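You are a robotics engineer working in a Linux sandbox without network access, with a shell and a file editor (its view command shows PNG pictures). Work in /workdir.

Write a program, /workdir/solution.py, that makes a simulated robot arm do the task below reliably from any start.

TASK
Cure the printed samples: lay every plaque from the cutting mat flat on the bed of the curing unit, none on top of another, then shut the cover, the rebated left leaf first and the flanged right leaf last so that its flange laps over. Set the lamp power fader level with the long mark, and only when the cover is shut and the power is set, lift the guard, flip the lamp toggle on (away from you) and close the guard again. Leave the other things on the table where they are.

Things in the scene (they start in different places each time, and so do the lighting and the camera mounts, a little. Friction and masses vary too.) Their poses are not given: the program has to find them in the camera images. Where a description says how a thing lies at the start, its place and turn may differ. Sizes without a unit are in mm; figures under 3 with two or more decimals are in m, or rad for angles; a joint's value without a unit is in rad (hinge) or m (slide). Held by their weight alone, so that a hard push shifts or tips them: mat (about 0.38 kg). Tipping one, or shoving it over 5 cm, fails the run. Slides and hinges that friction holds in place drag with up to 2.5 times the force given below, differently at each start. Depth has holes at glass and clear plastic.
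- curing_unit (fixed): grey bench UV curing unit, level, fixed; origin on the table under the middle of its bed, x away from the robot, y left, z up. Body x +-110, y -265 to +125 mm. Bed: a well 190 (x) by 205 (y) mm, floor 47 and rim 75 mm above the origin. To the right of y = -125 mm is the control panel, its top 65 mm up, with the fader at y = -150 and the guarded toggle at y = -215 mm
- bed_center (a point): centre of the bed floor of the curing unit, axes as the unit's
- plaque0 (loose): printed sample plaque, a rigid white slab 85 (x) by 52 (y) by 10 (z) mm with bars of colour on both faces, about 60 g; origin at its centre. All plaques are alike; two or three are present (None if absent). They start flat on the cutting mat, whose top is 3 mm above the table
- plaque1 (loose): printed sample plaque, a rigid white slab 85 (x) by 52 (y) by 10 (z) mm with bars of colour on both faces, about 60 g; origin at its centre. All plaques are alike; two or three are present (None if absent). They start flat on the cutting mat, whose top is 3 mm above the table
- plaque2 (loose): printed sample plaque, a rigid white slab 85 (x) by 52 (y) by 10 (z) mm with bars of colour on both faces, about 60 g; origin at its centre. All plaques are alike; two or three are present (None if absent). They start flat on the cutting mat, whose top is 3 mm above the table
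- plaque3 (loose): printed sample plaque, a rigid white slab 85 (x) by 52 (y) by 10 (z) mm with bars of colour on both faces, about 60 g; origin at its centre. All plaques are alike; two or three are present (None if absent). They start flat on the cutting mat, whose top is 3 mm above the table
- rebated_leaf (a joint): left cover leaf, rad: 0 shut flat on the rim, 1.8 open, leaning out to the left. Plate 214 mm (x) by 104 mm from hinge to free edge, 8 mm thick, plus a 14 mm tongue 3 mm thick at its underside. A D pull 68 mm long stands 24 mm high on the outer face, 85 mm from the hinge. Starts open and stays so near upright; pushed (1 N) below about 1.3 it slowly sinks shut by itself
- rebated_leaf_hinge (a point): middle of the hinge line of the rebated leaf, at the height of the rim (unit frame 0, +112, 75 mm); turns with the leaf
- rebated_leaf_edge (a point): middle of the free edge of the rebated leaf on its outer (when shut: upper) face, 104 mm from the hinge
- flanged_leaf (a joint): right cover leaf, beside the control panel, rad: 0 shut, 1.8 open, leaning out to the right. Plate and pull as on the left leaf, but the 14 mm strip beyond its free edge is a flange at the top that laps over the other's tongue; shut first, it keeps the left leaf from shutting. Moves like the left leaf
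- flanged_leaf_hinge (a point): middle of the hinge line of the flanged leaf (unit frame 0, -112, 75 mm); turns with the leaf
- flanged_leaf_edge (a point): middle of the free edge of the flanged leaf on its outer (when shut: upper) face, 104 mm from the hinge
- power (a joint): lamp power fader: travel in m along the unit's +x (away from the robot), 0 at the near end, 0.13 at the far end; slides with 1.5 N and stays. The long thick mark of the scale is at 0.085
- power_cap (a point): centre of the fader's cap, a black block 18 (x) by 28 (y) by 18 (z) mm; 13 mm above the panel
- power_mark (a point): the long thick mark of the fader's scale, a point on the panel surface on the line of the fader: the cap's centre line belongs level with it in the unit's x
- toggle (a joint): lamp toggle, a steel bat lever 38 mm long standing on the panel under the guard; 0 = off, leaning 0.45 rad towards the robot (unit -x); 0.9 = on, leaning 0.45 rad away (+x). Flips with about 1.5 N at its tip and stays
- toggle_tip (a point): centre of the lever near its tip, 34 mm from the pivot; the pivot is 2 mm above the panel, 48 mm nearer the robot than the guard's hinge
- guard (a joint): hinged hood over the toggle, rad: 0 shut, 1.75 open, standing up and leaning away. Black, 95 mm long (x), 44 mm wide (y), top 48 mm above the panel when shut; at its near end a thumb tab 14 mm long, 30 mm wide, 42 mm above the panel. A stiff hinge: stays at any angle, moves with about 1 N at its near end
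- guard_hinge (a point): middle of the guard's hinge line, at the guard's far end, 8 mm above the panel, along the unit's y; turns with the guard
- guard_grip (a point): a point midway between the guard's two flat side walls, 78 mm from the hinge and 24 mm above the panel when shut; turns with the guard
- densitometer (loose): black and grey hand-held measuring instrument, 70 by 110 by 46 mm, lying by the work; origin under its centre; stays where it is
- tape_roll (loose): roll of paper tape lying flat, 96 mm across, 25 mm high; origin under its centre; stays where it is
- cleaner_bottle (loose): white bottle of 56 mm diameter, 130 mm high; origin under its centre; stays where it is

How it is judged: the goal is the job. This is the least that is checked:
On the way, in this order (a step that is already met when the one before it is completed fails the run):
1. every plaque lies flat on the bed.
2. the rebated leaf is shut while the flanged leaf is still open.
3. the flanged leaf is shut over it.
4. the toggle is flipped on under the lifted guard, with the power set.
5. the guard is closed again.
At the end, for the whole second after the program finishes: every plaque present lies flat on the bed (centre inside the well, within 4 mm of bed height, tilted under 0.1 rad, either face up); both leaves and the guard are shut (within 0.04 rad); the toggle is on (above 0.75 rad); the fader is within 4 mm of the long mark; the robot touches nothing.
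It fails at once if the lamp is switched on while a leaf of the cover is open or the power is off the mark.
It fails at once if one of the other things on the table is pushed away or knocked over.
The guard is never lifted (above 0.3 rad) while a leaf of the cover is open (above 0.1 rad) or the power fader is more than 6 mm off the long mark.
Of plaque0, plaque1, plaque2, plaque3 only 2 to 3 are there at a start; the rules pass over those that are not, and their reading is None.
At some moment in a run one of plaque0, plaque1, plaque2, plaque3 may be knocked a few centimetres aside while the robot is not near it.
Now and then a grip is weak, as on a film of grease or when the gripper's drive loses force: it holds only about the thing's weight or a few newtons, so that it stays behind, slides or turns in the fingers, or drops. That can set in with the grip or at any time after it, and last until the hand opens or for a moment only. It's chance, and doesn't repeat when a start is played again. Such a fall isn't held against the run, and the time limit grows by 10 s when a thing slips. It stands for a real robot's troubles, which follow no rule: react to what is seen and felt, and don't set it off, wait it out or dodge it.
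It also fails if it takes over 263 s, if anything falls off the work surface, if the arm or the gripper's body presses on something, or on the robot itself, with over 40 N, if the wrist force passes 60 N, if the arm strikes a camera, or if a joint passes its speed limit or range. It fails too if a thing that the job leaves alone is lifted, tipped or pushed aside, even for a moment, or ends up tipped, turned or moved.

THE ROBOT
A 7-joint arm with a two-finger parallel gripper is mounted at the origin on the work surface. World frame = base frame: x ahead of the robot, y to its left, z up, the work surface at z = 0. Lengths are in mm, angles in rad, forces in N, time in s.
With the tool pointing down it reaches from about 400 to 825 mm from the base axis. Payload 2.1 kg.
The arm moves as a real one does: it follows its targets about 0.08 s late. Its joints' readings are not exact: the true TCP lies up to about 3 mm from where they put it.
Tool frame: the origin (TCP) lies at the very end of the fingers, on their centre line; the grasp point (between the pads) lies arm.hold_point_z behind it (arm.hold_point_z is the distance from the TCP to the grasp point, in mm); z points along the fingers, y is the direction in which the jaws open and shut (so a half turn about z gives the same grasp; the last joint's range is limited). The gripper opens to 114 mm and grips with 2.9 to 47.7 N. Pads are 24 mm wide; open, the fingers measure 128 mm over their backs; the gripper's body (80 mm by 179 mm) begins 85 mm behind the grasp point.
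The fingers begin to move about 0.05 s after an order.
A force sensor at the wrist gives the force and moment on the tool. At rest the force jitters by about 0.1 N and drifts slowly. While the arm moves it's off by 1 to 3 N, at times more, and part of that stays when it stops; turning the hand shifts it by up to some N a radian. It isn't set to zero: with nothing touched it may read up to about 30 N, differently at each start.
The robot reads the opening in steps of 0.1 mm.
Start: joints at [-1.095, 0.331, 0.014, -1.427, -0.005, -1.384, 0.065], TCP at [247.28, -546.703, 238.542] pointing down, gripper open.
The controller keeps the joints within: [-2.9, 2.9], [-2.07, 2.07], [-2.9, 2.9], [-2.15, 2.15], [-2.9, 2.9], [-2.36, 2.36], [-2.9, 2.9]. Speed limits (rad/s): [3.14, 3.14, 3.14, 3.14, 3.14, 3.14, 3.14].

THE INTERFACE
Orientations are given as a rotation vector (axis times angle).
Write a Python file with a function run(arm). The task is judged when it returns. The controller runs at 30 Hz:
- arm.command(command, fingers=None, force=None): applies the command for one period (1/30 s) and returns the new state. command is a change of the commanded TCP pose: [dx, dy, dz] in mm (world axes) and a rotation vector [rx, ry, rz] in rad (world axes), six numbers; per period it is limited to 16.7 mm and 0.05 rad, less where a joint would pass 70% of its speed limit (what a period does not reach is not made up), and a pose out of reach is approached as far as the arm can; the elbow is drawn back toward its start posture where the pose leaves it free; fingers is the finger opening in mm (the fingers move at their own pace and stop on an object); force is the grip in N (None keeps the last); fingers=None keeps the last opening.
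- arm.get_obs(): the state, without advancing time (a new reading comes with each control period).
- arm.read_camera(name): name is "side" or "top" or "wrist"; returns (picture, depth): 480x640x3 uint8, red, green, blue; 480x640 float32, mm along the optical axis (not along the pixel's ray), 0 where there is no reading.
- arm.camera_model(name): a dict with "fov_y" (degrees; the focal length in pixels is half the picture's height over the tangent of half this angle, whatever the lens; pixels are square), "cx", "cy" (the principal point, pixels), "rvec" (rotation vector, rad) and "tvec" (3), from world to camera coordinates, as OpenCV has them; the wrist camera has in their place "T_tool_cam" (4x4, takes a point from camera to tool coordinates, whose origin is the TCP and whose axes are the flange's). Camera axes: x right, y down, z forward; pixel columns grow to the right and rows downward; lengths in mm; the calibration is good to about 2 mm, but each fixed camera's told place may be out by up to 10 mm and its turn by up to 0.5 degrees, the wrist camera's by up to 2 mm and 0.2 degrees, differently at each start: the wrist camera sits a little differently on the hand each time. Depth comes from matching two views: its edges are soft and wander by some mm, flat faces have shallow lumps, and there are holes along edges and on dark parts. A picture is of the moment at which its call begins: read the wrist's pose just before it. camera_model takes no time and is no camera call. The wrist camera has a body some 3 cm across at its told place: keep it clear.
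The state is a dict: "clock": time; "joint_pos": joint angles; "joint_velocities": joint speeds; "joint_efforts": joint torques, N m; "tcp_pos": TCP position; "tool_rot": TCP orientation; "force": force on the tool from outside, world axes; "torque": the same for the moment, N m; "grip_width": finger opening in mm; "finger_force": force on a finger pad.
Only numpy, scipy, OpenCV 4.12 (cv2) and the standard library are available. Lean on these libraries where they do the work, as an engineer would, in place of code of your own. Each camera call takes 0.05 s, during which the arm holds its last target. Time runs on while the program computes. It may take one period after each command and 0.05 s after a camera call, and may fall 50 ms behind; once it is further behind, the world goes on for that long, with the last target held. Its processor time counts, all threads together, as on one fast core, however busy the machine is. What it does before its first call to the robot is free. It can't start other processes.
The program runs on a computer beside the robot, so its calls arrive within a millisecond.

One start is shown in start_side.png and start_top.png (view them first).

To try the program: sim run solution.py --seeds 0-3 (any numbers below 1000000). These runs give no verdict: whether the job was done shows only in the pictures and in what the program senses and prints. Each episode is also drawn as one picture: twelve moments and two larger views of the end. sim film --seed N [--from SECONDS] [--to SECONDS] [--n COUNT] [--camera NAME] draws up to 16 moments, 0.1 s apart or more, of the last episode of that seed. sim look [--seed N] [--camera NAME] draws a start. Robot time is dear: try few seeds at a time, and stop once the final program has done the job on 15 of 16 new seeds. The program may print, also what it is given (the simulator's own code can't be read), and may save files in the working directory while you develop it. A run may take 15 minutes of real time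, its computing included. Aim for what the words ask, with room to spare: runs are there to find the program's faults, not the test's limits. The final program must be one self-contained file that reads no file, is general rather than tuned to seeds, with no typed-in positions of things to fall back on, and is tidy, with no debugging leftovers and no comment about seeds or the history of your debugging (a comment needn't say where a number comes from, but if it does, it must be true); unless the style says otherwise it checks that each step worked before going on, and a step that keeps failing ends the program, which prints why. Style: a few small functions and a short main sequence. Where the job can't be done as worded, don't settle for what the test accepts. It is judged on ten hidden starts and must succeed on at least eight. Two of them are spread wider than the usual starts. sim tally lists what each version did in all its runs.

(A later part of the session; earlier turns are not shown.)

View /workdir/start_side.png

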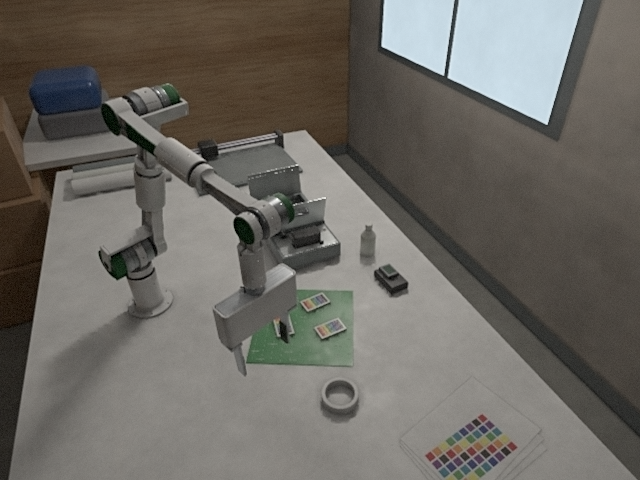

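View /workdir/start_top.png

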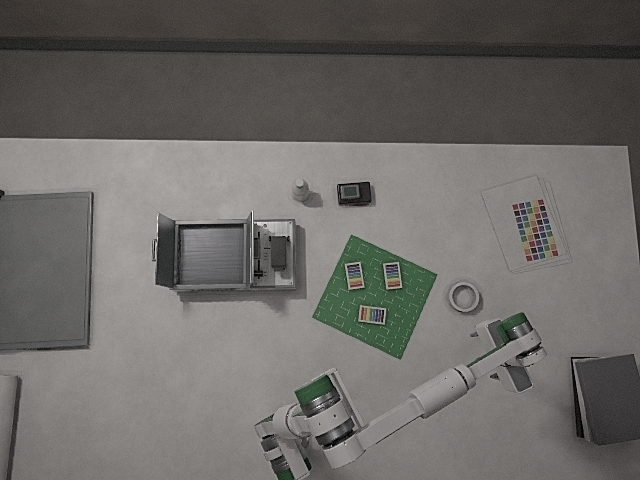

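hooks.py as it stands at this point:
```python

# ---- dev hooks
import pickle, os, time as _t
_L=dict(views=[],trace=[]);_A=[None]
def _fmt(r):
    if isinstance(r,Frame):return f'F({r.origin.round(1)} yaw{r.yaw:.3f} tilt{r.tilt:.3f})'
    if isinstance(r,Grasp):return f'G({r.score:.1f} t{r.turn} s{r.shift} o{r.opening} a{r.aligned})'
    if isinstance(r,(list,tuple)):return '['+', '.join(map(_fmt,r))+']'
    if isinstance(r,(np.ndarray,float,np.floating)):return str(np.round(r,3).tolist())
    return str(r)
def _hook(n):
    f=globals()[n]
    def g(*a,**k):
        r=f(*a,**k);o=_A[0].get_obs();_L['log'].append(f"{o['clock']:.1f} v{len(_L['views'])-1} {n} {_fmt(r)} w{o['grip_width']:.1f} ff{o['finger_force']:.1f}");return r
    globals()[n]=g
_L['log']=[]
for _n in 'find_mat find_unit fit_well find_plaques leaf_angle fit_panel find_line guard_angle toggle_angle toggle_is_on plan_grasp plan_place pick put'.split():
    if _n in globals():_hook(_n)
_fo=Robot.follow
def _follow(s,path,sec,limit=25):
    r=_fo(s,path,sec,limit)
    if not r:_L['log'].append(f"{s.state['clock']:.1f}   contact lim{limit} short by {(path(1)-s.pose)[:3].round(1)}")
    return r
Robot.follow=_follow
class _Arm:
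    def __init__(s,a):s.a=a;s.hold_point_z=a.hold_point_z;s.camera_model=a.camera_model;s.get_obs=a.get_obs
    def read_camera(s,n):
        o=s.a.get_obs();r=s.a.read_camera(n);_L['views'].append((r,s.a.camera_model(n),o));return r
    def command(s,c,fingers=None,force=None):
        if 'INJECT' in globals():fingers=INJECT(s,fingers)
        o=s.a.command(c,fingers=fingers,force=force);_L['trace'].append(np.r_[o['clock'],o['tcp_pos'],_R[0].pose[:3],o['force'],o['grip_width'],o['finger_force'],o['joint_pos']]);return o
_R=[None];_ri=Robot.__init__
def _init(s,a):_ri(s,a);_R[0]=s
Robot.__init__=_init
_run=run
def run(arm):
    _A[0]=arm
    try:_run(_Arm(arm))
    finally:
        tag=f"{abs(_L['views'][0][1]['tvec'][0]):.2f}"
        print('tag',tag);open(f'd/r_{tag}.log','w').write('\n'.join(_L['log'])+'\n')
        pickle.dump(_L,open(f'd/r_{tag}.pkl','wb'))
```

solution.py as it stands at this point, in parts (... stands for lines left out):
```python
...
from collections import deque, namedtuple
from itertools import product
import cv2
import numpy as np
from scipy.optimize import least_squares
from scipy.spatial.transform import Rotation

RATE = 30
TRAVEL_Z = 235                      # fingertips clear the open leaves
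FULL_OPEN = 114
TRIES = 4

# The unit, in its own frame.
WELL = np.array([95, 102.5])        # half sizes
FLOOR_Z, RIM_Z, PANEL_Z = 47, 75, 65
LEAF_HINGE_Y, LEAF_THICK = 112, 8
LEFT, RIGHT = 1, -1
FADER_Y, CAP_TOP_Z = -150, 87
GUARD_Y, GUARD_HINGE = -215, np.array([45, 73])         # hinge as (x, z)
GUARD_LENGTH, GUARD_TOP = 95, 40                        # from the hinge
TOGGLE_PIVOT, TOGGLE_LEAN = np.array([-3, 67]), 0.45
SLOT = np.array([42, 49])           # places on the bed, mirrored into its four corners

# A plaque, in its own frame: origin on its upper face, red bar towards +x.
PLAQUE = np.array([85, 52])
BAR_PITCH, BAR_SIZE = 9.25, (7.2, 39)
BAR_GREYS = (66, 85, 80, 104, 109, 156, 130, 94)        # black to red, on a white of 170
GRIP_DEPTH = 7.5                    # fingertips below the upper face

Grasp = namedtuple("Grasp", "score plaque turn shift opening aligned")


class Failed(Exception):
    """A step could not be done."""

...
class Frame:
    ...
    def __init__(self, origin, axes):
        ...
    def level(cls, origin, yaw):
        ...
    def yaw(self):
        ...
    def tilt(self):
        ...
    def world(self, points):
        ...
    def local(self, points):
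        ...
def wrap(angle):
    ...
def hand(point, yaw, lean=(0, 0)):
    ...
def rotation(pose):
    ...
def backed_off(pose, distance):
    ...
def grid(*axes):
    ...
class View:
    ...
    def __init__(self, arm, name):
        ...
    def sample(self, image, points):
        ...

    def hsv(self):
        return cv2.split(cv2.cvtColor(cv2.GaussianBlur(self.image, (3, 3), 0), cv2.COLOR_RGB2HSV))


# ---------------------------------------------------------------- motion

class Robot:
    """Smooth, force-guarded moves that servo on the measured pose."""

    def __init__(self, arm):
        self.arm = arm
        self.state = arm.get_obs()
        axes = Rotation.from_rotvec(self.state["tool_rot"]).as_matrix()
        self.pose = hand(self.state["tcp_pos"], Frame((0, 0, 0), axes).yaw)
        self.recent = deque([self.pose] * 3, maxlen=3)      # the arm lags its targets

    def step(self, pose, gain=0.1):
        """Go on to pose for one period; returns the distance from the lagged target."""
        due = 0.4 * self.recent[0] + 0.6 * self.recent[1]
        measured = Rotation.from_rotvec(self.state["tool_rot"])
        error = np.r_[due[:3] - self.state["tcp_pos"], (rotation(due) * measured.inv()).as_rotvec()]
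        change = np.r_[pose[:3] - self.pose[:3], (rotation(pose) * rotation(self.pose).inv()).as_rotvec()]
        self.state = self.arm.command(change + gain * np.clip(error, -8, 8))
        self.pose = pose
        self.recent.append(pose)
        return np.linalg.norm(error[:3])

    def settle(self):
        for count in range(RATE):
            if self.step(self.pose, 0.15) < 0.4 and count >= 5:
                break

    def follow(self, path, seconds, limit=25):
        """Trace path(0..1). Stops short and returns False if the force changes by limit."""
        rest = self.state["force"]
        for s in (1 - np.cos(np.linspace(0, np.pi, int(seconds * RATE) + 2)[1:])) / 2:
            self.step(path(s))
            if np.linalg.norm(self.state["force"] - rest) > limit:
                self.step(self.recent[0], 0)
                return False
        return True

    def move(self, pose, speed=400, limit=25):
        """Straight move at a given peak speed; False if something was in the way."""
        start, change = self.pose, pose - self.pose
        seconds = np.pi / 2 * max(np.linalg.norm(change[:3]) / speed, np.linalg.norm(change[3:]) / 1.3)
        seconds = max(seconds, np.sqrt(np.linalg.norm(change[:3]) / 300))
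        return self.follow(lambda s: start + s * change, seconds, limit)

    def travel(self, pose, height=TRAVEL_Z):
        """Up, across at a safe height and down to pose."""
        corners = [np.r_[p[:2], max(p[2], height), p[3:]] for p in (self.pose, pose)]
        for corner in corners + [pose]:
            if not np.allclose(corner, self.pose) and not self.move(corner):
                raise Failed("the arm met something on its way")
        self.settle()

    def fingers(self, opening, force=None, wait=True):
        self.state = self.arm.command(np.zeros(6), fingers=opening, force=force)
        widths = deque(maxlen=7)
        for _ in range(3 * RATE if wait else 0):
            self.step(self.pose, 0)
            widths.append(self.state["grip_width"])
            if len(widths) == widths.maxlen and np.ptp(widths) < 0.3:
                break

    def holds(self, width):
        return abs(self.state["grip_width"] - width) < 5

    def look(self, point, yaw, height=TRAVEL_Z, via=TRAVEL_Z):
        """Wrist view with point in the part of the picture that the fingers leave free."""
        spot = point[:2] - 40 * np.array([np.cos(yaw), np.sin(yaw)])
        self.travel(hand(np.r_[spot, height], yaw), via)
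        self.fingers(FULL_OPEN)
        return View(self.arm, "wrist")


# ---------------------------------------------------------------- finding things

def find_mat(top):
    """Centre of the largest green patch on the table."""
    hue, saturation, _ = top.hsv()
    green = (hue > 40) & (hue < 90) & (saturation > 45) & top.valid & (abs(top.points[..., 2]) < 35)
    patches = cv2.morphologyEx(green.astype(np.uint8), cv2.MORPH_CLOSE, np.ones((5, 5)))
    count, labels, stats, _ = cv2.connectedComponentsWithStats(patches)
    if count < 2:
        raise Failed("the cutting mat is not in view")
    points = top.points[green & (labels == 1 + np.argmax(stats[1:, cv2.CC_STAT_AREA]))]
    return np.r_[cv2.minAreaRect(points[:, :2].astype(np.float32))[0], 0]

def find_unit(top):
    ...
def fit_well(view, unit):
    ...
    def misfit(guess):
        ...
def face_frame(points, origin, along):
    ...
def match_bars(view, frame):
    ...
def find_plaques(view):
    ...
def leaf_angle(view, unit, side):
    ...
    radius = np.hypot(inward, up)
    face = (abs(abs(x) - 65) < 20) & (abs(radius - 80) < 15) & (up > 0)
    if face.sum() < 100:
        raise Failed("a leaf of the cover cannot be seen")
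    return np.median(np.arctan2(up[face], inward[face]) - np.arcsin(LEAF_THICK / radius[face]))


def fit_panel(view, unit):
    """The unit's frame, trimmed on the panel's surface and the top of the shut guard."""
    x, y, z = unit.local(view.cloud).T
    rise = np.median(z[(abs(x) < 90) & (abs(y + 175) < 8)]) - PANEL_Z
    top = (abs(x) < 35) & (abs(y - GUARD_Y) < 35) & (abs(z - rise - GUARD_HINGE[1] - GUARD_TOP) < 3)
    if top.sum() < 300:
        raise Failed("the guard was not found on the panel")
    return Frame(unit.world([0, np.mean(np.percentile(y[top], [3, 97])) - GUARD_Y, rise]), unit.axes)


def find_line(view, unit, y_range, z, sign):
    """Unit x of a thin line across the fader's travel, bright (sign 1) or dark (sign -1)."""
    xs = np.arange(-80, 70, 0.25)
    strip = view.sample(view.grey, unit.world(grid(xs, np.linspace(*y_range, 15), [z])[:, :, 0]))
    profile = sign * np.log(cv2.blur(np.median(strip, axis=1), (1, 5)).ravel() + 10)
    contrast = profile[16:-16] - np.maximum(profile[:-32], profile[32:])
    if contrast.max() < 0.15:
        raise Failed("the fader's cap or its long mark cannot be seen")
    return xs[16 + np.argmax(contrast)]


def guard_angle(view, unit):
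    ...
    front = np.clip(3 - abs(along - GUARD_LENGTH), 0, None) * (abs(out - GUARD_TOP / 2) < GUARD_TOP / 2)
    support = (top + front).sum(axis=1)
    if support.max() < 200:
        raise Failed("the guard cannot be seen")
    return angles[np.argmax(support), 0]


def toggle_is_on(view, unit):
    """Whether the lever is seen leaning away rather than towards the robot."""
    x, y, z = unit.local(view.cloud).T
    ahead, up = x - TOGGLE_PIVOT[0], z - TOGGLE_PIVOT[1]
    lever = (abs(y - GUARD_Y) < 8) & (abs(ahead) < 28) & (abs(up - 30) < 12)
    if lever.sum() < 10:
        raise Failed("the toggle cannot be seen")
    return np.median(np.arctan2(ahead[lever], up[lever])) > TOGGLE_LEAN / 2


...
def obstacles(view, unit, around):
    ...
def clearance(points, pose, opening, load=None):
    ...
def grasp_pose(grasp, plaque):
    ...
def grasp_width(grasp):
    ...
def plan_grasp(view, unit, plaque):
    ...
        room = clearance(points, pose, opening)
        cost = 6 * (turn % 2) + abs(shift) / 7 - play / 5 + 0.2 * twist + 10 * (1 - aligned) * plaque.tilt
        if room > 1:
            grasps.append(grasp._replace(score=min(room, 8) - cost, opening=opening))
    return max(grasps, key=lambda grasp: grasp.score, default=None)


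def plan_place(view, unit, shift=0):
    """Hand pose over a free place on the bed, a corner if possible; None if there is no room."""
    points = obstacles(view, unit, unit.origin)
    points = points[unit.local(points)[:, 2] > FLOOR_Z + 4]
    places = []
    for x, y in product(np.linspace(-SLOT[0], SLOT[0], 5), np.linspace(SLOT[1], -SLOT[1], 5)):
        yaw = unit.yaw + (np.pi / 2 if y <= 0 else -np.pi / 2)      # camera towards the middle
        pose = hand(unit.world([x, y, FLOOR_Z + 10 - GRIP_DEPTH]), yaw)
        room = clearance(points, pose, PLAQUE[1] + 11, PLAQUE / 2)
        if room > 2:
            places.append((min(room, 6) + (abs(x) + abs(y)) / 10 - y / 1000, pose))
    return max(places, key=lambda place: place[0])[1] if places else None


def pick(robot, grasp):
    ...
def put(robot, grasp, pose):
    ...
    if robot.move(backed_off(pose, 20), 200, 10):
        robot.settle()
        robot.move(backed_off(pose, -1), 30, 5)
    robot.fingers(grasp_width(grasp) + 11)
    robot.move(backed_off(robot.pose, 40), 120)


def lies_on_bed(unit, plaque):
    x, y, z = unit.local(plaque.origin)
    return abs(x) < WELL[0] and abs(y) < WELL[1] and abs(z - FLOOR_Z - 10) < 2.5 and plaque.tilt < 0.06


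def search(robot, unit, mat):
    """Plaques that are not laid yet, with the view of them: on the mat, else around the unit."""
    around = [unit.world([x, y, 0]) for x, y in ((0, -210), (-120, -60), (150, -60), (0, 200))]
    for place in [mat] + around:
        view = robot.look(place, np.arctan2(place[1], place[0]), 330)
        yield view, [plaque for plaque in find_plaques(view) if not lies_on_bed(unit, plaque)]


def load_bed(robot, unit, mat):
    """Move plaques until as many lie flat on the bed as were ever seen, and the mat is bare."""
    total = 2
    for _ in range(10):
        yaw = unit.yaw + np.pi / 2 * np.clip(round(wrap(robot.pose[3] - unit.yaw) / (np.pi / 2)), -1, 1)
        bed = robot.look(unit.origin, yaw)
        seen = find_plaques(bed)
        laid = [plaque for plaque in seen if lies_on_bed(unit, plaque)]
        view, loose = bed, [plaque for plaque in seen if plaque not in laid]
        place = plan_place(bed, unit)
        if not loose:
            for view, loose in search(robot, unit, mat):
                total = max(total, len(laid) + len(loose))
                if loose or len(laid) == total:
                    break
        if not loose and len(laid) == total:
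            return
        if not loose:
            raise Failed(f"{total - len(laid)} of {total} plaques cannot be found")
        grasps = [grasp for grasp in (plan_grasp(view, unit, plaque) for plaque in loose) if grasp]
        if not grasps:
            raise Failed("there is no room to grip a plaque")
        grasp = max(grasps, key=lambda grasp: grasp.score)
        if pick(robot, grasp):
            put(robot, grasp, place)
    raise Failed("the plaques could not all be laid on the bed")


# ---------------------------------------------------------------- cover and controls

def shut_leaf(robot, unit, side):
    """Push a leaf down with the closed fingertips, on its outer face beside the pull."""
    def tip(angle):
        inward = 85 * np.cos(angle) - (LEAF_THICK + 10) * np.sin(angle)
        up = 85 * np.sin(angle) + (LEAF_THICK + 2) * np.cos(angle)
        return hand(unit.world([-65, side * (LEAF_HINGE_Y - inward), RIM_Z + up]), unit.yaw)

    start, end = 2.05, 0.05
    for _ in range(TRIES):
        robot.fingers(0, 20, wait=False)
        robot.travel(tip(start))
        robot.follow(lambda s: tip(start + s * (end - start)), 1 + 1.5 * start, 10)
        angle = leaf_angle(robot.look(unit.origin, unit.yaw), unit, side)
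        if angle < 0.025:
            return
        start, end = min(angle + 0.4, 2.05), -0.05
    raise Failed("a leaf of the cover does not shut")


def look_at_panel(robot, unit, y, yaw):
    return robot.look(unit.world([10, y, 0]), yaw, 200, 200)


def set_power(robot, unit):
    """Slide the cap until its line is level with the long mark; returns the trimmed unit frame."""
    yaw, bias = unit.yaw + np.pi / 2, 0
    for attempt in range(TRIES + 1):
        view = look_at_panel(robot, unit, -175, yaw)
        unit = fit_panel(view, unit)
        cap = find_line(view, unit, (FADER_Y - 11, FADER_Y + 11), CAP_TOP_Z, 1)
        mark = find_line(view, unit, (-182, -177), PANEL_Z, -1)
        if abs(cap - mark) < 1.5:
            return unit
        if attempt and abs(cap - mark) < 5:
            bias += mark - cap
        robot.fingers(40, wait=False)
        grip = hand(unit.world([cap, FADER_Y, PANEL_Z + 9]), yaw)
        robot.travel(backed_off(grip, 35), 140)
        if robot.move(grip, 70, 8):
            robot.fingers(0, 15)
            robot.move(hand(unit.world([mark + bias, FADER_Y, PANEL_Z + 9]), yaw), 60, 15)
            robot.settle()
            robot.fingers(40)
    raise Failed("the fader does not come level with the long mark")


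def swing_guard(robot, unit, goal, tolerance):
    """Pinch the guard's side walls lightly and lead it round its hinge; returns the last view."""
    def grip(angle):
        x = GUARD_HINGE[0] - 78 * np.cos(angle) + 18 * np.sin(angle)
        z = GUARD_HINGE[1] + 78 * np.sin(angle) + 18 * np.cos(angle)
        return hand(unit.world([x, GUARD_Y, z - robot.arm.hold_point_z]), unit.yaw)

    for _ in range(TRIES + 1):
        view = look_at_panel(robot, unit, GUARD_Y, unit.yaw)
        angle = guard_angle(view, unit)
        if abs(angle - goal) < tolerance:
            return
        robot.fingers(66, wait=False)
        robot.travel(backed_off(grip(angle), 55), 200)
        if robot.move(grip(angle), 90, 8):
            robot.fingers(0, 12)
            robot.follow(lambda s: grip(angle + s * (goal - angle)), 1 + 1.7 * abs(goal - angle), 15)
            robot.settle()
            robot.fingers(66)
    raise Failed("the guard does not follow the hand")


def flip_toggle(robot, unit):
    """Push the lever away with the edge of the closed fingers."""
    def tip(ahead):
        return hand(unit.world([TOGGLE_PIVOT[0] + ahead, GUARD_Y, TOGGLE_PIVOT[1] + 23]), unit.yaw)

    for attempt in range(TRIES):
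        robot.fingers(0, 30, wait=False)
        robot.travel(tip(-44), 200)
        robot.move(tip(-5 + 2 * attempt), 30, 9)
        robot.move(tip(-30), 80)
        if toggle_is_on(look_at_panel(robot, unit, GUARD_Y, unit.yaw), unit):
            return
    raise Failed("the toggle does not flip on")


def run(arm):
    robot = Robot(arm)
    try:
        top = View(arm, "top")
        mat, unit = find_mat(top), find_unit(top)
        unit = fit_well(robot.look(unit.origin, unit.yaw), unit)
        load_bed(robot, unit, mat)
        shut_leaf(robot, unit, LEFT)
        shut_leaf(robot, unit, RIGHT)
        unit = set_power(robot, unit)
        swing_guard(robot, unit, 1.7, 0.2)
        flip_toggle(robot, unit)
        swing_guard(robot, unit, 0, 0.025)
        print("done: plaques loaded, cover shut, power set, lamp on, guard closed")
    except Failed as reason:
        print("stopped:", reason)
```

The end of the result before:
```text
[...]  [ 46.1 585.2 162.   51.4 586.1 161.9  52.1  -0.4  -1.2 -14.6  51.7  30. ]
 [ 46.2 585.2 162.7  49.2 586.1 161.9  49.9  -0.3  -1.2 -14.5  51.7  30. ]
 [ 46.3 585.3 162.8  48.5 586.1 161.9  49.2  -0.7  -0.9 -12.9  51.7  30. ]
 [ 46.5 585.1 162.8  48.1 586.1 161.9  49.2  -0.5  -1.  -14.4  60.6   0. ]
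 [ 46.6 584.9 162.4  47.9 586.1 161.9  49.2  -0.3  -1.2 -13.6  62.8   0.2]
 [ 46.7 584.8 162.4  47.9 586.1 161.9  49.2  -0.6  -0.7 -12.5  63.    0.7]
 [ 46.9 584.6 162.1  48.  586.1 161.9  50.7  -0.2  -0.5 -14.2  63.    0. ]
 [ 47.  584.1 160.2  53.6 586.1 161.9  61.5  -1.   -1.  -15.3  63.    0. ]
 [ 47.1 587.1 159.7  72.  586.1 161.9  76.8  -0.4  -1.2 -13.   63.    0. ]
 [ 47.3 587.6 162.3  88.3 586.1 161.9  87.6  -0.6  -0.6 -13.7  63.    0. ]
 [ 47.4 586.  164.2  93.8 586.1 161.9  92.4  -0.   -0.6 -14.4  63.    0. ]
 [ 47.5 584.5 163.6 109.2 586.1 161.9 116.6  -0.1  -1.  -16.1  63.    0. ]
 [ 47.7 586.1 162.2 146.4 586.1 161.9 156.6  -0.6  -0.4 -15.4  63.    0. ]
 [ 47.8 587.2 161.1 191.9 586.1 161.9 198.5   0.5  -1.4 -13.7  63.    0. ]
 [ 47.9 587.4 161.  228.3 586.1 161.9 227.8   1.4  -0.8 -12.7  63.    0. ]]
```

```bash
cd /workdir; cat > ed.py <<'E'
s=open('solution.py').read()
def between(a,b,new):
    global s
    i=s.index(a);j=s.index(b,i) if b else len(s);s=s[:i]+new+s[j:]
def rep(a,b):
    global s
    assert s.count(a)==1,(a,s.count(a));s=s.replace(a,b)
E
cat > p1.py <<'E'
exec(open('ed.py').read())
between('class Robot:','# ---------------------------------------------------------------- finding','''class Robot:
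    """Smooth, force-guarded moves between hand poses."""

    def __init__(self, arm):
        self.arm = arm
        self.wait(1.2)                                      # the arm takes up its own weight
        axes = Rotation.from_rotvec(self.state["tool_rot"]).as_matrix()
        self.pose = hand(self.state["tcp_pos"], Frame((0, 0, 0), axes).yaw)

    def wait(self, seconds):
        for _ in range(round(seconds * RATE)):
            self.state = self.arm.command(np.zeros(6))

    def step(self, pose):
        turn = rotation(pose) * rotation(self.pose).inv()
        self.state = self.arm.command(np.r_[pose[:3] - self.pose[:3], turn.as_rotvec()])
        self.pose = pose

    def settle(self):
        """Come to rest in free space, making up what the controller left out on the way."""
        self.wait(0.35)
        for _ in range(6):
            offset = self.pose[:3] - self.state["tcp_pos"]
            turn = (rotation(self.pose) * Rotation.from_rotvec(self.state["tool_rot"]).inv()).as_rotvec()
            if np.linalg.norm(offset) < 3.5 and np.linalg.norm(turn) < 0.015:
                return
            self.arm.command(np.r_[offset, turn])
            self.wait(0.5)

    def follow(self, path, seconds, limit=25, holding=None):
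        """Trace path(0..1). False if stopped by a force above limit or by losing the thing held."""
        rest = self.state["force"]
        recent = deque([self.pose], maxlen=3)               # the arm lags its targets
        for s in (1 - np.cos(np.linspace(0, np.pi, int(seconds * RATE) + 2)[1:])) / 2:
            self.step(path(s))
            recent.append(self.pose)
            if np.linalg.norm(self.state["force"] - rest) > limit or (holding and not self.holds(holding)):
                self.step(recent[0])
                return False
        return True

    def move(self, pose, speed=450, limit=25):
        """Straight move at a given peak speed; False if something was in the way."""
        start, change = self.pose, pose - self.pose
        seconds = np.pi / 2 * max(np.linalg.norm(change[:3]) / speed, np.linalg.norm(change[3:]) / 1.35)
        seconds = max(seconds, np.sqrt(np.linalg.norm(change[:3]) / 300))
        return self.follow(lambda s: start + s * change, seconds, limit)

    def travel(self, pose, opening=None, height=TRAVEL_Z):
        """Up, across at a safe height while the fingers take their opening, and down to pose."""
        corners = [np.r_[p[:2], max(p[2], height), p[3:]] for p in (self.pose, pose)]
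        for corner in corners + [pose]:
            if not np.allclose(corner, self.pose) and not self.move(corner):
                raise Failed("the arm met something on its way")
            self.state = self.arm.command(np.zeros(6), fingers=opening)
        self.settle()

    def fingers(self, opening, force=None):
        """Open or close, and wait until the fingers stand still."""
        widths = deque(maxlen=7)
        for _ in range(3 * RATE):
            self.state = self.arm.command(np.zeros(6), fingers=opening, force=force)
            widths.append(self.state["grip_width"])
            if len(widths) == widths.maxlen and np.ptp(widths) < 0.3:
                break

    def holds(self, width):
        return abs(self.state["grip_width"] - width) < 5

    def look(self, point, yaw, height=TRAVEL_Z):
        """Wrist view with point in the part of the picture that the fingers leave free."""
        spot = point[:2] - 40 * np.array([np.cos(yaw), np.sin(yaw)])
        self.travel(hand(np.r_[spot, height], yaw), FULL_OPEN, min(height, TRAVEL_Z))
        self.fingers(FULL_OPEN)
        return View(self.arm, "wrist")


''')
between('def fit_panel','def find_line','''def fit_panel(view, unit):
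    """The unit's frame, trimmed sideways and in height on the top of the shut guard."""
    x, y, z = unit.local(view.cloud).T
    rise = z - GUARD_HINGE[1] - GUARD_TOP
    top = (abs(x) < 35) & (abs(y - GUARD_Y) < 35) & (abs(rise) < 5)
    if top.sum() < 300:
        raise Failed("the guard was not found on the panel")
    aside = np.mean(np.percentile(y[top], [3, 97])) - GUARD_Y
    return Frame(unit.world([0, aside, np.median(rise[top])]), unit.axes)


''')
between('def toggle_is_on','# ------','''def toggle_angle(view, unit):
    """Lean of the lever from upright, positive away from the robot."""
    x, y, z = unit.local(view.cloud).T
    ahead, up = x - TOGGLE_PIVOT[0], z - TOGGLE_PIVOT[1]
    lever = (abs(y - GUARD_Y) < 8) & (abs(ahead) < 28) & (abs(up - 30) < 14)
    if lever.sum() < 20:
        raise Failed("the toggle cannot be seen")
    tip = lever & (up > np.percentile(up[lever], 95) - 4)
    return np.arcsin(np.median(ahead[tip]) / TOGGLE_RADIUS)


''')
rep("TOGGLE_PIVOT, TOGGLE_LEAN = np.array([-3, 67]), 0.45","TOGGLE_PIVOT, TOGGLE_RADIUS = np.array([-3, 67]), 33    # pivot as (x, z); to the tip's centre")
rep("GUARD_LENGTH, GUARD_TOP = 95, 40                        # from the hinge","GUARD_LENGTH, GUARD_TOP, GUARD_WIDTH = 95, 40, 44       # length and top from the hinge")
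between('def plan_place','def lies_on_bed','''def place_on_bed(view, unit):
    """Hand pose at a free place on the bed, near a corner if possible; None if there is no room."""
    points = obstacles(view, unit, unit.origin)
    points = points[unit.local(points)[:, 2] > FLOOR_Z + 4]
    places = []
    for x, y in product(SLOT[0] * np.array([-1.17, -1, -0.5, 0, 0.5, 1, 1.17]), SLOT[1] * np.array([-1.12, -1, 1, 1.12])):
        yaw = unit.yaw - np.sign(y) * np.pi / 2                     # camera towards the middle
        pose = hand(unit.world([x, y, FLOOR_Z + PLAQUE_THICK - GRIP_DEPTH]), yaw)
        room = clearance(points, pose, PLAQUE[1] + RELEASE_PLAY, PLAQUE / 2)
        if room > 2:
            places.append((min(room, 7) - np.abs(np.abs([x, y]) - SLOT).sum() / 8 - y / 200, pose))
    return max(places, key=lambda place: place[0])[1] if places else None


def place_on_mat(view, unit, mat):
    """Hand pose at the clearest place near the middle of the mat."""
    points = obstacles(view, unit, mat)
    poses = [hand(mat + (x, y, MAT_Z + PLAQUE_THICK - GRIP_DEPTH), np.arctan2(mat[1], mat[0]))
             for x, y in product((0, 40, 80, -40), (0, -40, 40, -80))]
    return max(poses, key=lambda pose: min(clearance(points, pose, PLAQUE[0], PLAQUE[[0, 0]] / 2), 20))


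def pick(robot, grasp):
    """Take a closer look, grip and lift; False if the plaque has moved or did not come along."""
    pose = grasp_pose(grasp, grasp.plaque)
    robot.travel(backed_off(pose, 150), grasp.opening)
    if not robot.move(backed_off(pose, 80), 200, 12):
        return False
    robot.settle()
    again = [plaque for plaque in find_plaques(View(robot.arm, "wrist"))
             if np.linalg.norm(plaque.origin - grasp.plaque.origin) < 6
             and abs(wrap(plaque.yaw - grasp.plaque.yaw)) < 0.15]
    if not again:
        return False
    pose = grasp_pose(grasp, again[0])
    if robot.move(backed_off(pose, 18), 150, 12):
        robot.move(pose, 35, 7)
    if np.linalg.norm(robot.pose[:3] - pose[:3]) < 4:
        robot.fingers(0, 30)
    robot.move(backed_off(robot.pose, 60), 150)
    if not robot.holds(grasp_width(grasp)):
        print("a plaque stayed behind")
        robot.fingers(grasp.opening)
        return False
    return True


def lower(robot, grasp, pose):
    """Carry the held plaque to pose; False if it is still held but touched down too high."""
    pose = np.r_[pose[:3] + rotation(pose).apply([grasp.shift, 0, 0]), pose[3:]]
    robot.travel(np.r_[pose[:2], TRAVEL_Z, pose[3:]])
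    if robot.holds(grasp_width(grasp)) and robot.move(backed_off(pose, 22), 200, 10):
        robot.move(backed_off(pose, -1), 30, 5)
    if not robot.holds(grasp_width(grasp)):
        print("a plaque slipped out on the way")
        return True
    return robot.pose[2] - pose[2] < 5


def release(robot, grasp):
    if robot.holds(grasp_width(grasp)):
        robot.fingers(grasp_width(grasp) + RELEASE_PLAY)
    robot.move(backed_off(robot.pose, 40), 120)


''')
rep("abs(z - FLOOR_Z - 10)","abs(z - FLOOR_Z - PLAQUE_THICK)")
rep("PLAQUE = np.array([85, 52])","PLAQUE, PLAQUE_THICK = np.array([85, 52]), 10")
rep("GRIP_DEPTH = 7.5                    # fingertips below the upper face","GRIP_DEPTH = 7.5                    # fingertips below the upper face\nRELEASE_PLAY = 11                   # how much wider than the plaque the fingers open to let go")
rep("TRIES = 4\n","TRIES = 4\nMAT_Z = 3\n")
between('def search','# ------','''def search(robot, unit, mat):
    """Views of the mat and then of the unit's surroundings, each with its plaques not yet laid."""
    around = [unit.world([x, y, 0]) for x, y in ((0, -230), (-150, -80), (170, -80), (0, 230))]
    for place in [mat] + around:
        view = robot.look(place, np.arctan2(place[1], place[0]), 330)
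        yield view, [plaque for plaque in find_plaques(view) if not lies_on_bed(unit, plaque)]


def look_at_bed(robot, unit):
    quarter_turns = np.clip(round(wrap(robot.pose[3] - unit.yaw) / (np.pi / 2)), -1, 1)
    return robot.look(unit.origin, unit.yaw + quarter_turns * np.pi / 2)


def move_one(robot, unit, view, plaques, place, spare):
    """Take the handiest plaque to place on the bed or, if it cannot be laid there, to the spare place."""
    grasps = [grasp for grasp in (plan_grasp(view, unit, plaque) for plaque in plaques) if grasp]
    if not grasps:
        raise Failed("there is no room to grip a plaque")
    grasp = max(grasps, key=lambda grasp: grasp.score)
    if pick(robot, grasp):
        fits = place is not None and grasp_width(grasp) == PLAQUE[1]
        if not (fits and lower(robot, grasp, place)):
            print("setting a plaque down on the mat to try again")
            lower(robot, grasp, spare)
        release(robot, grasp)


def load_bed(robot, unit, mat):
    """Move plaques until as many lie flat on the bed as were ever seen, and the mat is bare."""
    total, spare = 2, None
    for _ in range(10):
        bed = look_at_bed(robot, unit)
        seen = find_plaques(bed)
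        laid = [plaque for plaque in seen if lies_on_bed(unit, plaque)]
        view, loose = bed, [plaque for plaque in seen if plaque not in laid]
        place = place_on_bed(bed, unit)
        if place is None and not loose and 0 < len(laid) < total:   # one lies in the way of the next
            loose = [min(laid, key=lambda plaque: np.linalg.norm(plaque.origin - unit.origin))]
        if not loose:
            for index, (view, loose) in enumerate(search(robot, unit, mat)):
                if index == 0:
                    spare = place_on_mat(view, unit, mat)
                total = max(total, len(laid) + len(loose))
                if len(laid) == total:
                    return
                if loose:
                    break
            else:
                raise Failed(f"{total - len(laid)} of {total} plaques cannot be found")
        move_one(robot, unit, view, loose, place, spare)
    raise Failed("the plaques could not all be laid on the bed")


''')
rep('''        robot.fingers(0, 20, wait=False)
        robot.travel(tip(start))
''','''        robot.travel(tip(start), 0)
''')
rep("angle < 0.025:\n            return\n        start","angle < 0.02:\n            return\n        start")
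rep("yaw, 200, 200)","yaw, PANEL_TRAVEL_Z)")
rep("FULL_OPEN = 114","PANEL_TRAVEL_Z = 200                # they clear the open guard\nFULL_OPEN = 114")
between("        robot.fingers(40, wait=False)","    raise Failed(\"the fader does",'''        grip = hand(unit.world([cap, FADER_Y, PANEL_Z + 9]), yaw)
        robot.travel(backed_off(grip, 35), 40, 140)
        if robot.move(grip, 70, 8):
            robot.wait(0.3)
            robot.fingers(0, 8)
            robot.move(hand(unit.world([mark + bias, FADER_Y, PANEL_Z + 9]), yaw), 50, 20)
            robot.wait(0.5)
            robot.fingers(40)
''')
between("    for _ in range(TRIES + 1):\n        view = look_at_panel(robot, unit, GUARD_Y","def run(",'''    for _ in range(TRIES + 1):
        view = look_at_panel(robot, unit, GUARD_Y, unit.yaw)
        angle = guard_angle(view, unit)
        if abs(angle - goal) < tolerance:
            return view
        end = goal if goal > angle else goal - 0.07                 # shut it against its stop
        robot.travel(backed_off(grip(angle), 55), GUARD_WIDTH + 22, PANEL_TRAVEL_Z)
        if robot.move(grip(angle), 90, 8):
            robot.wait(0.3)
            robot.fingers(0, 9)
            robot.follow(lambda s: grip(angle + s * (end - angle)), 1 + 1.7 * abs(end - angle), 20, GUARD_WIDTH)
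            robot.fingers(GUARD_WIDTH + 22)
    raise Failed("the guard does not follow the hand")


def flip_toggle(robot, unit, view):
    """Push the lever away with the edge of the closed fingers, following the arc of its tip."""
    def tip(lean):
        x, z = TOGGLE_PIVOT + TOGGLE_RADIUS * np.array([np.sin(lean), np.cos(lean)]) - (17, 9)
        return hand(unit.world([x, GUARD_Y, z]), unit.yaw)

    off = toggle_angle(view, unit)
    for attempt in range(TRIES):
        start, end = -0.75, 0.42 + 0.06 * attempt
        robot.travel(tip(start), 0, PANEL_TRAVEL_Z)
        robot.fingers(0, 30)
        robot.follow(lambda s: tip(start + s * (end - start)), 2.5, 14)
        robot.move(tip(-0.3), 80)
        if toggle_angle(look_at_panel(robot, unit, GUARD_Y, unit.yaw), unit) - off > 0.79:
            return
    raise Failed("the toggle does not flip on")


''')
rep('''        swing_guard(robot, unit, 1.7, 0.2)
        flip_toggle(robot, unit)
        swing_guard(robot, unit, 0, 0.025)''','''        view = swing_guard(robot, unit, 1.7, 0.2)
        flip_toggle(robot, unit, view)
        swing_guard(robot, unit, 0, 0.022)''')
open('solution.py','w').write(s)
E
python3 p1.py; sed -i 's/toggle_is_on plan_grasp plan_place pick put/plan_grasp place_on_bed pick lower/; s/def _follow(s,path,sec,limit=25)/def _follow(s,path,sec,limit=25,holding=None)/; s/_fo(s,path,sec,limit)/_fo(s,path,sec,limit,holding)/; s/_R\[0\].pose\[:3\]/(_R[0].pose[:3] if _R[0] else o["tcp_pos"])/' hooks.py
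cat >> hooks.py <<'E'
_mb=match_bars
def match_bars(v,f):
    r=_mb(v,f)
    if r[0]>.6:_L['log'].append(f'      ecc {r[0]:.2f}')
    return r
E
rm d/r_*; cat solution.py hooks.py > dev.py; sim run dev.py --seeds 1-2; tail -n 200 d/r_*.log
```

```text
seed 1: ran (134.62 s, 1.49 s of it while the program computed)
  peaks (forces smoothed over 0.04 s; joint_speed as a share of its limit): {'wrist_N': 13.77, 'joint_speed': 0.58}
  printed:
    done: plaques loaded, cover shut, power set, lamp on, guard closed
    tag 61.92
seed 2: ran (71.58 s, 1.17 s of it while the program computed)
  peaks (forces smoothed over 0.04 s; joint_speed as a share of its limit): {'wrist_N': 3.95, 'joint_speed': 0.66}
  printed:
    stopped: 1 of 3 plaques cannot be found
    tag 102.77
seed 1 drawn, picture: /workdir/pics/film_6_1.png
seed 2 drawn, picture: /workdir/pics/film_6_2.png
2 run
==> d/r_102.77.log <==
1.2 v0 find_mat [496.004, -143.681, 0.0] w113.6 ff0.0
1.5 v0 find_unit F([529.5 307.2   0. ] yaw-0.100 tilt0.000) w113.6 ff0.0
5.9 v1 fit_well F([516.8 311.5   1.1] yaw-0.092 tilt0.000) w113.6 ff0.0
8.0 v2 find_plaques [] w113.6 ff0.0
8.0 v2 place_on_bed [470.46, 266.555, 50.563, 1.478, 0.0, 0.0] w113.6 ff0.0
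      ecc 0.97
      ecc 0.96
      ecc 0.97
10.4 v3 find_plaques [F([ 552.3 -206.9   13.1] yaw-0.945 tilt0.005), F([ 439.3 -245.4   13.4] yaw0.918 tilt0.012), F([ 460.7 -115.5   13.3] yaw2.662 tilt0.004)] w113.6 ff0.0
10.4 v3 plan_grasp G(11.8 t0 s0 o72 a0) w113.6 ff0.0
10.4 v3 plan_grasp G(11.6 t0 s0 o72 a0) w113.6 ff0.0
10.5 v3 plan_grasp G(11.9 t2 s0 o72 a0) w113.6 ff0.0
      ecc 0.92
      ecc 0.97
13.0 v4 find_plaques [F([ 439.3 -244.4   13. ] yaw0.923 tilt0.003), F([ 461.  -114.7   13.1] yaw2.662 tilt0.004)] w72.0 ff0.0
15.6 v4 pick True w51.7 ff30.0
21.7 v4 lower True w51.7 ff30.0
      ecc 0.98
24.5 v5 find_plaques [F([469.9 267.9  57.3] yaw-1.663 tilt0.006)] w113.6 ff0.0
24.6 v5 place_on_bed [554.102, 258.812, 50.563, 1.478, 0.0, 0.0] w113.6 ff0.0
      ecc 0.97
      ecc 0.97
27.4 v6 find_plaques [F([ 552.3 -206.8   13. ] yaw-0.945 tilt0.005), F([ 439.2 -245.3   13.3] yaw0.916 tilt0.021)] w113.6 ff0.0
27.4 v6 plan_grasp G(11.8 t0 s0 o72 a0) w113.6 ff0.0
27.4 v6 plan_grasp G(11.5 t0 s0 o72 a0) w113.6 ff0.0
      ecc 0.97
30.1 v7 find_plaques [F([ 552.8 -206.    13.2] yaw-0.944 tilt0.003)] w72.0 ff0.0
32.7 v7 pick True w51.7 ff30.0
39.3 v7 lower True w51.7 ff30.0
      ecc 0.98
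      ecc 0.98
42.2 v8 find_plaques [F([553.3 260.7  57.4] yaw1.481 tilt0.006), F([469.9 267.9  57.4] yaw-1.663 tilt0.003)] w113.6 ff0.0
42.2 v8 place_on_bed [479.495, 364.138, 50.563, -1.663, 0.0, 0.0] w113.6 ff0.0
      ecc 0.97
45.0 v9 find_plaques [F([ 439.2 -245.2   13.3] yaw0.920 tilt0.011)] w113.6 ff0.0
45.0 v9 plan_grasp G(11.6 t0 s0 o72 a0) w113.6 ff0.0
      ecc 0.97
48.3 v10 find_plaques [F([ 439.7 -246.1   13.2] yaw0.920 tilt0.003)] w72.0 ff0.0
50.9 v10 pick True w51.7 ff30.0
57.7 v10 lower True w51.7 ff30.0
      ecc 0.97
      ecc 0.96
      ecc 0.74
60.6 v11 find_plaques [F([470.1 270.7  57.6] yaw-1.664 tilt0.006), F([553.6 263.5  57.3] yaw1.480 tilt0.007)] w113.6 ff0.0
60.6 v11 place_on_bed [563.137, 356.394, 50.563, -1.663, 0.0, 0.0] w113.6 ff0.0
63.1 v12 find_plaques [] w113.6 ff0.0
      ecc 0.93
      ecc 0.97
64.8 v13 find_plaques [F([550.7 261.7  56.8] yaw1.481 tilt0.007), F([467.2 268.9  56.9] yaw-1.665 tilt0.006)] w113.6 ff0.0
      ecc 0.91
66.4 v14 find_plaques [F([468.4 268.2  57.1] yaw-1.659 tilt0.004)] w113.6 ff0.0
      ecc 0.97
68.3 v15 find_plaques [F([551.9 261.   58. ] yaw1.479 tilt0.006)] w113.6 ff0.0
      ecc 0.93
70.3 v16 find_plaques [F([470.4 267.8  57.9] yaw-1.666 tilt0.006)] w113.6 ff0.0

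==> d/r_61.92.log <==
1.3 v0 find_mat [570.739, -207.801, 0.0] w113.6 ff0.0
1.5 v0 find_unit F([540.5 262.2   0. ] yaw0.100 tilt0.000) w113.6 ff0.0
5.8 v1 fit_well F([542.5 250.6   2. ] yaw0.119 tilt0.000) w113.6 ff0.0
7.3 v2 find_plaques [] w113.6 ff0.0
7.4 v2 place_on_bed [506.595, 196.977, 51.506, 1.69, 0.0, 0.0] w113.6 ff0.0
      ecc 0.96
      ecc 0.96
      ecc 0.96
9.8 v3 find_plaques [F([ 636.9 -246.    14.4] yaw-2.152 tilt0.005), F([ 597.3 -135.2   14.8] yaw0.890 tilt0.011), F([ 464.4 -219.7   14.8] yaw1.893 tilt0.006)] w113.6 ff0.0
9.8 v3 plan_grasp G(11.7 t2 s0 o72 a0) w113.6 ff0.0
9.8 v3 plan_grasp G(11.7 t0 s0 o72 a0) w113.6 ff0.0
9.8 v3 plan_grasp G(11.8 t2 s0 o72 a0) w113.6 ff0.0
      ecc 0.95
      ecc 0.96
13.4 v4 find_plaques [F([ 465.9 -219.9   14.1] yaw1.895 tilt0.004), F([ 598.7 -135.4   14.4] yaw0.891 tilt0.006)] w72.0 ff0.0
16.1 v4 pick True w51.6 ff30.0
23.2 v4 lower True w51.6 ff30.0
      ecc 0.96
26.1 v5 find_plaques [F([504.1 196.6  58.6] yaw-1.451 tilt0.006)] w113.6 ff0.0
26.1 v5 place_on_bed [590.004, 206.928, 51.506, 1.69, 0.0, 0.0] w113.6 ff0.0
      ecc 0.97
      ecc 0.96
29.3 v6 find_plaques [F([ 636.9 -245.8   14.2] yaw-2.152 tilt0.002), F([ 597.3 -135.1   14.6] yaw0.889 tilt0.016)] w113.6 ff0.0
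29.3 v6 plan_grasp G(11.7 t2 s0 o72 a0) w113.6 ff0.0
29.3 v6 plan_grasp G(11.6 t0 s0 o72 a0) w113.6 ff0.0
      ecc 0.95
      ecc 0.96
32.8 v7 find_plaques [F([ 595.8 -138.1   15. ] yaw0.888 tilt0.003), F([ 635.3 -248.8   14.7] yaw-2.152 tilt0.002)] w72.0 ff0.0
35.4 v7 pick True w51.6 ff30.0
41.8 v7 lower True w51.6 ff30.0
      ecc 0.97
      ecc 0.96
44.7 v8 find_plaques [F([587.6 207.7  58.5] yaw-1.451 tilt0.002), F([504.1 196.7  58.6] yaw-1.452 tilt0.006)] w113.6 ff0.0
44.7 v8 place_on_bed [494.986, 294.287, 51.506, -1.452, 0.0, 0.0] w113.6 ff0.0
      ecc 0.95
47.8 v9 find_plaques [F([555.9 -76.5  14.8] yaw0.924 tilt0.006)] w113.6 ff0.0
47.9 v9 plan_grasp G(9.7 t0 s-14 o72 a0) w113.6 ff0.0
      ecc 0.91
51.3 v10 find_plaques [F([555.1 -78.6  14.3] yaw0.922 tilt0.001)] w72.0 ff0.0
53.9 v10 pick True w51.6 ff28.3
60.4 v10 lower True w51.6 ff28.3
      ecc 0.96
      ecc 0.96
      ecc 0.95
63.3 v11 find_plaques [F([591.9 209.9  58.3] yaw-1.451 tilt0.006), F([508.3 198.9  58.3] yaw-1.451 tilt0.004), F([497.1 293.   58.6] yaw-1.452 tilt0.006)] w113.6 ff0.0
63.3 v11 place_on_bed [578.395, 304.238, 51.506, -1.452, 0.0, 0.0] w113.6 ff0.0
65.8 v12 find_plaques [] w113.6 ff0.0
75.0 v13 leaf_angle -0.012 w113.6 ff0.0
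82.9 v14 leaf_angle -0.009 w113.6 ff0.0
85.5 v15 fit_panel F([542.7 248.8   1.2] yaw0.119 tilt0.000) w113.6 ff0.0
85.5 v15 find_line -37.25 w113.6 ff0.0
85.5 v15 find_line 12.25 w113.6 ff0.0
92.9 v16 fit_panel F([542.7 248.9   1.1] yaw0.119 tilt0.000) w113.6 ff0.0
92.9 v16 find_line 9.5 w113.6 ff0.0
92.9 v16 find_line 12.25 w113.6 ff0.0
98.9 v17 fit_panel F([542.7 248.8   1.1] yaw0.119 tilt0.000) w113.6 ff0.0
98.9 v17 find_line 7.75 w113.6 ff0.0
98.9 v17 find_line 12.25 w113.6 ff0.0
105.2 v18 fit_panel F([542.7 248.7   1.1] yaw0.119 tilt0.000) w113.6 ff0.0
105.2 v18 find_line 11.25 w113.6 ff0.0
105.2 v18 find_line 12.25 w113.6 ff0.0
107.8 v19 guard_angle 0.0 w113.6 ff0.0
116.9 v20 guard_angle 1.645 w113.6 ff0.0
116.9 v20 toggle_angle -0.476 w113.6 ff0.0
123.4 v21 toggle_angle 0.375 w113.6 ff0.0
124.2 v22 guard_angle 1.645 w113.6 ff0.0
133.3 v23 guard_angle 0.0 w113.6 ff0.0
```

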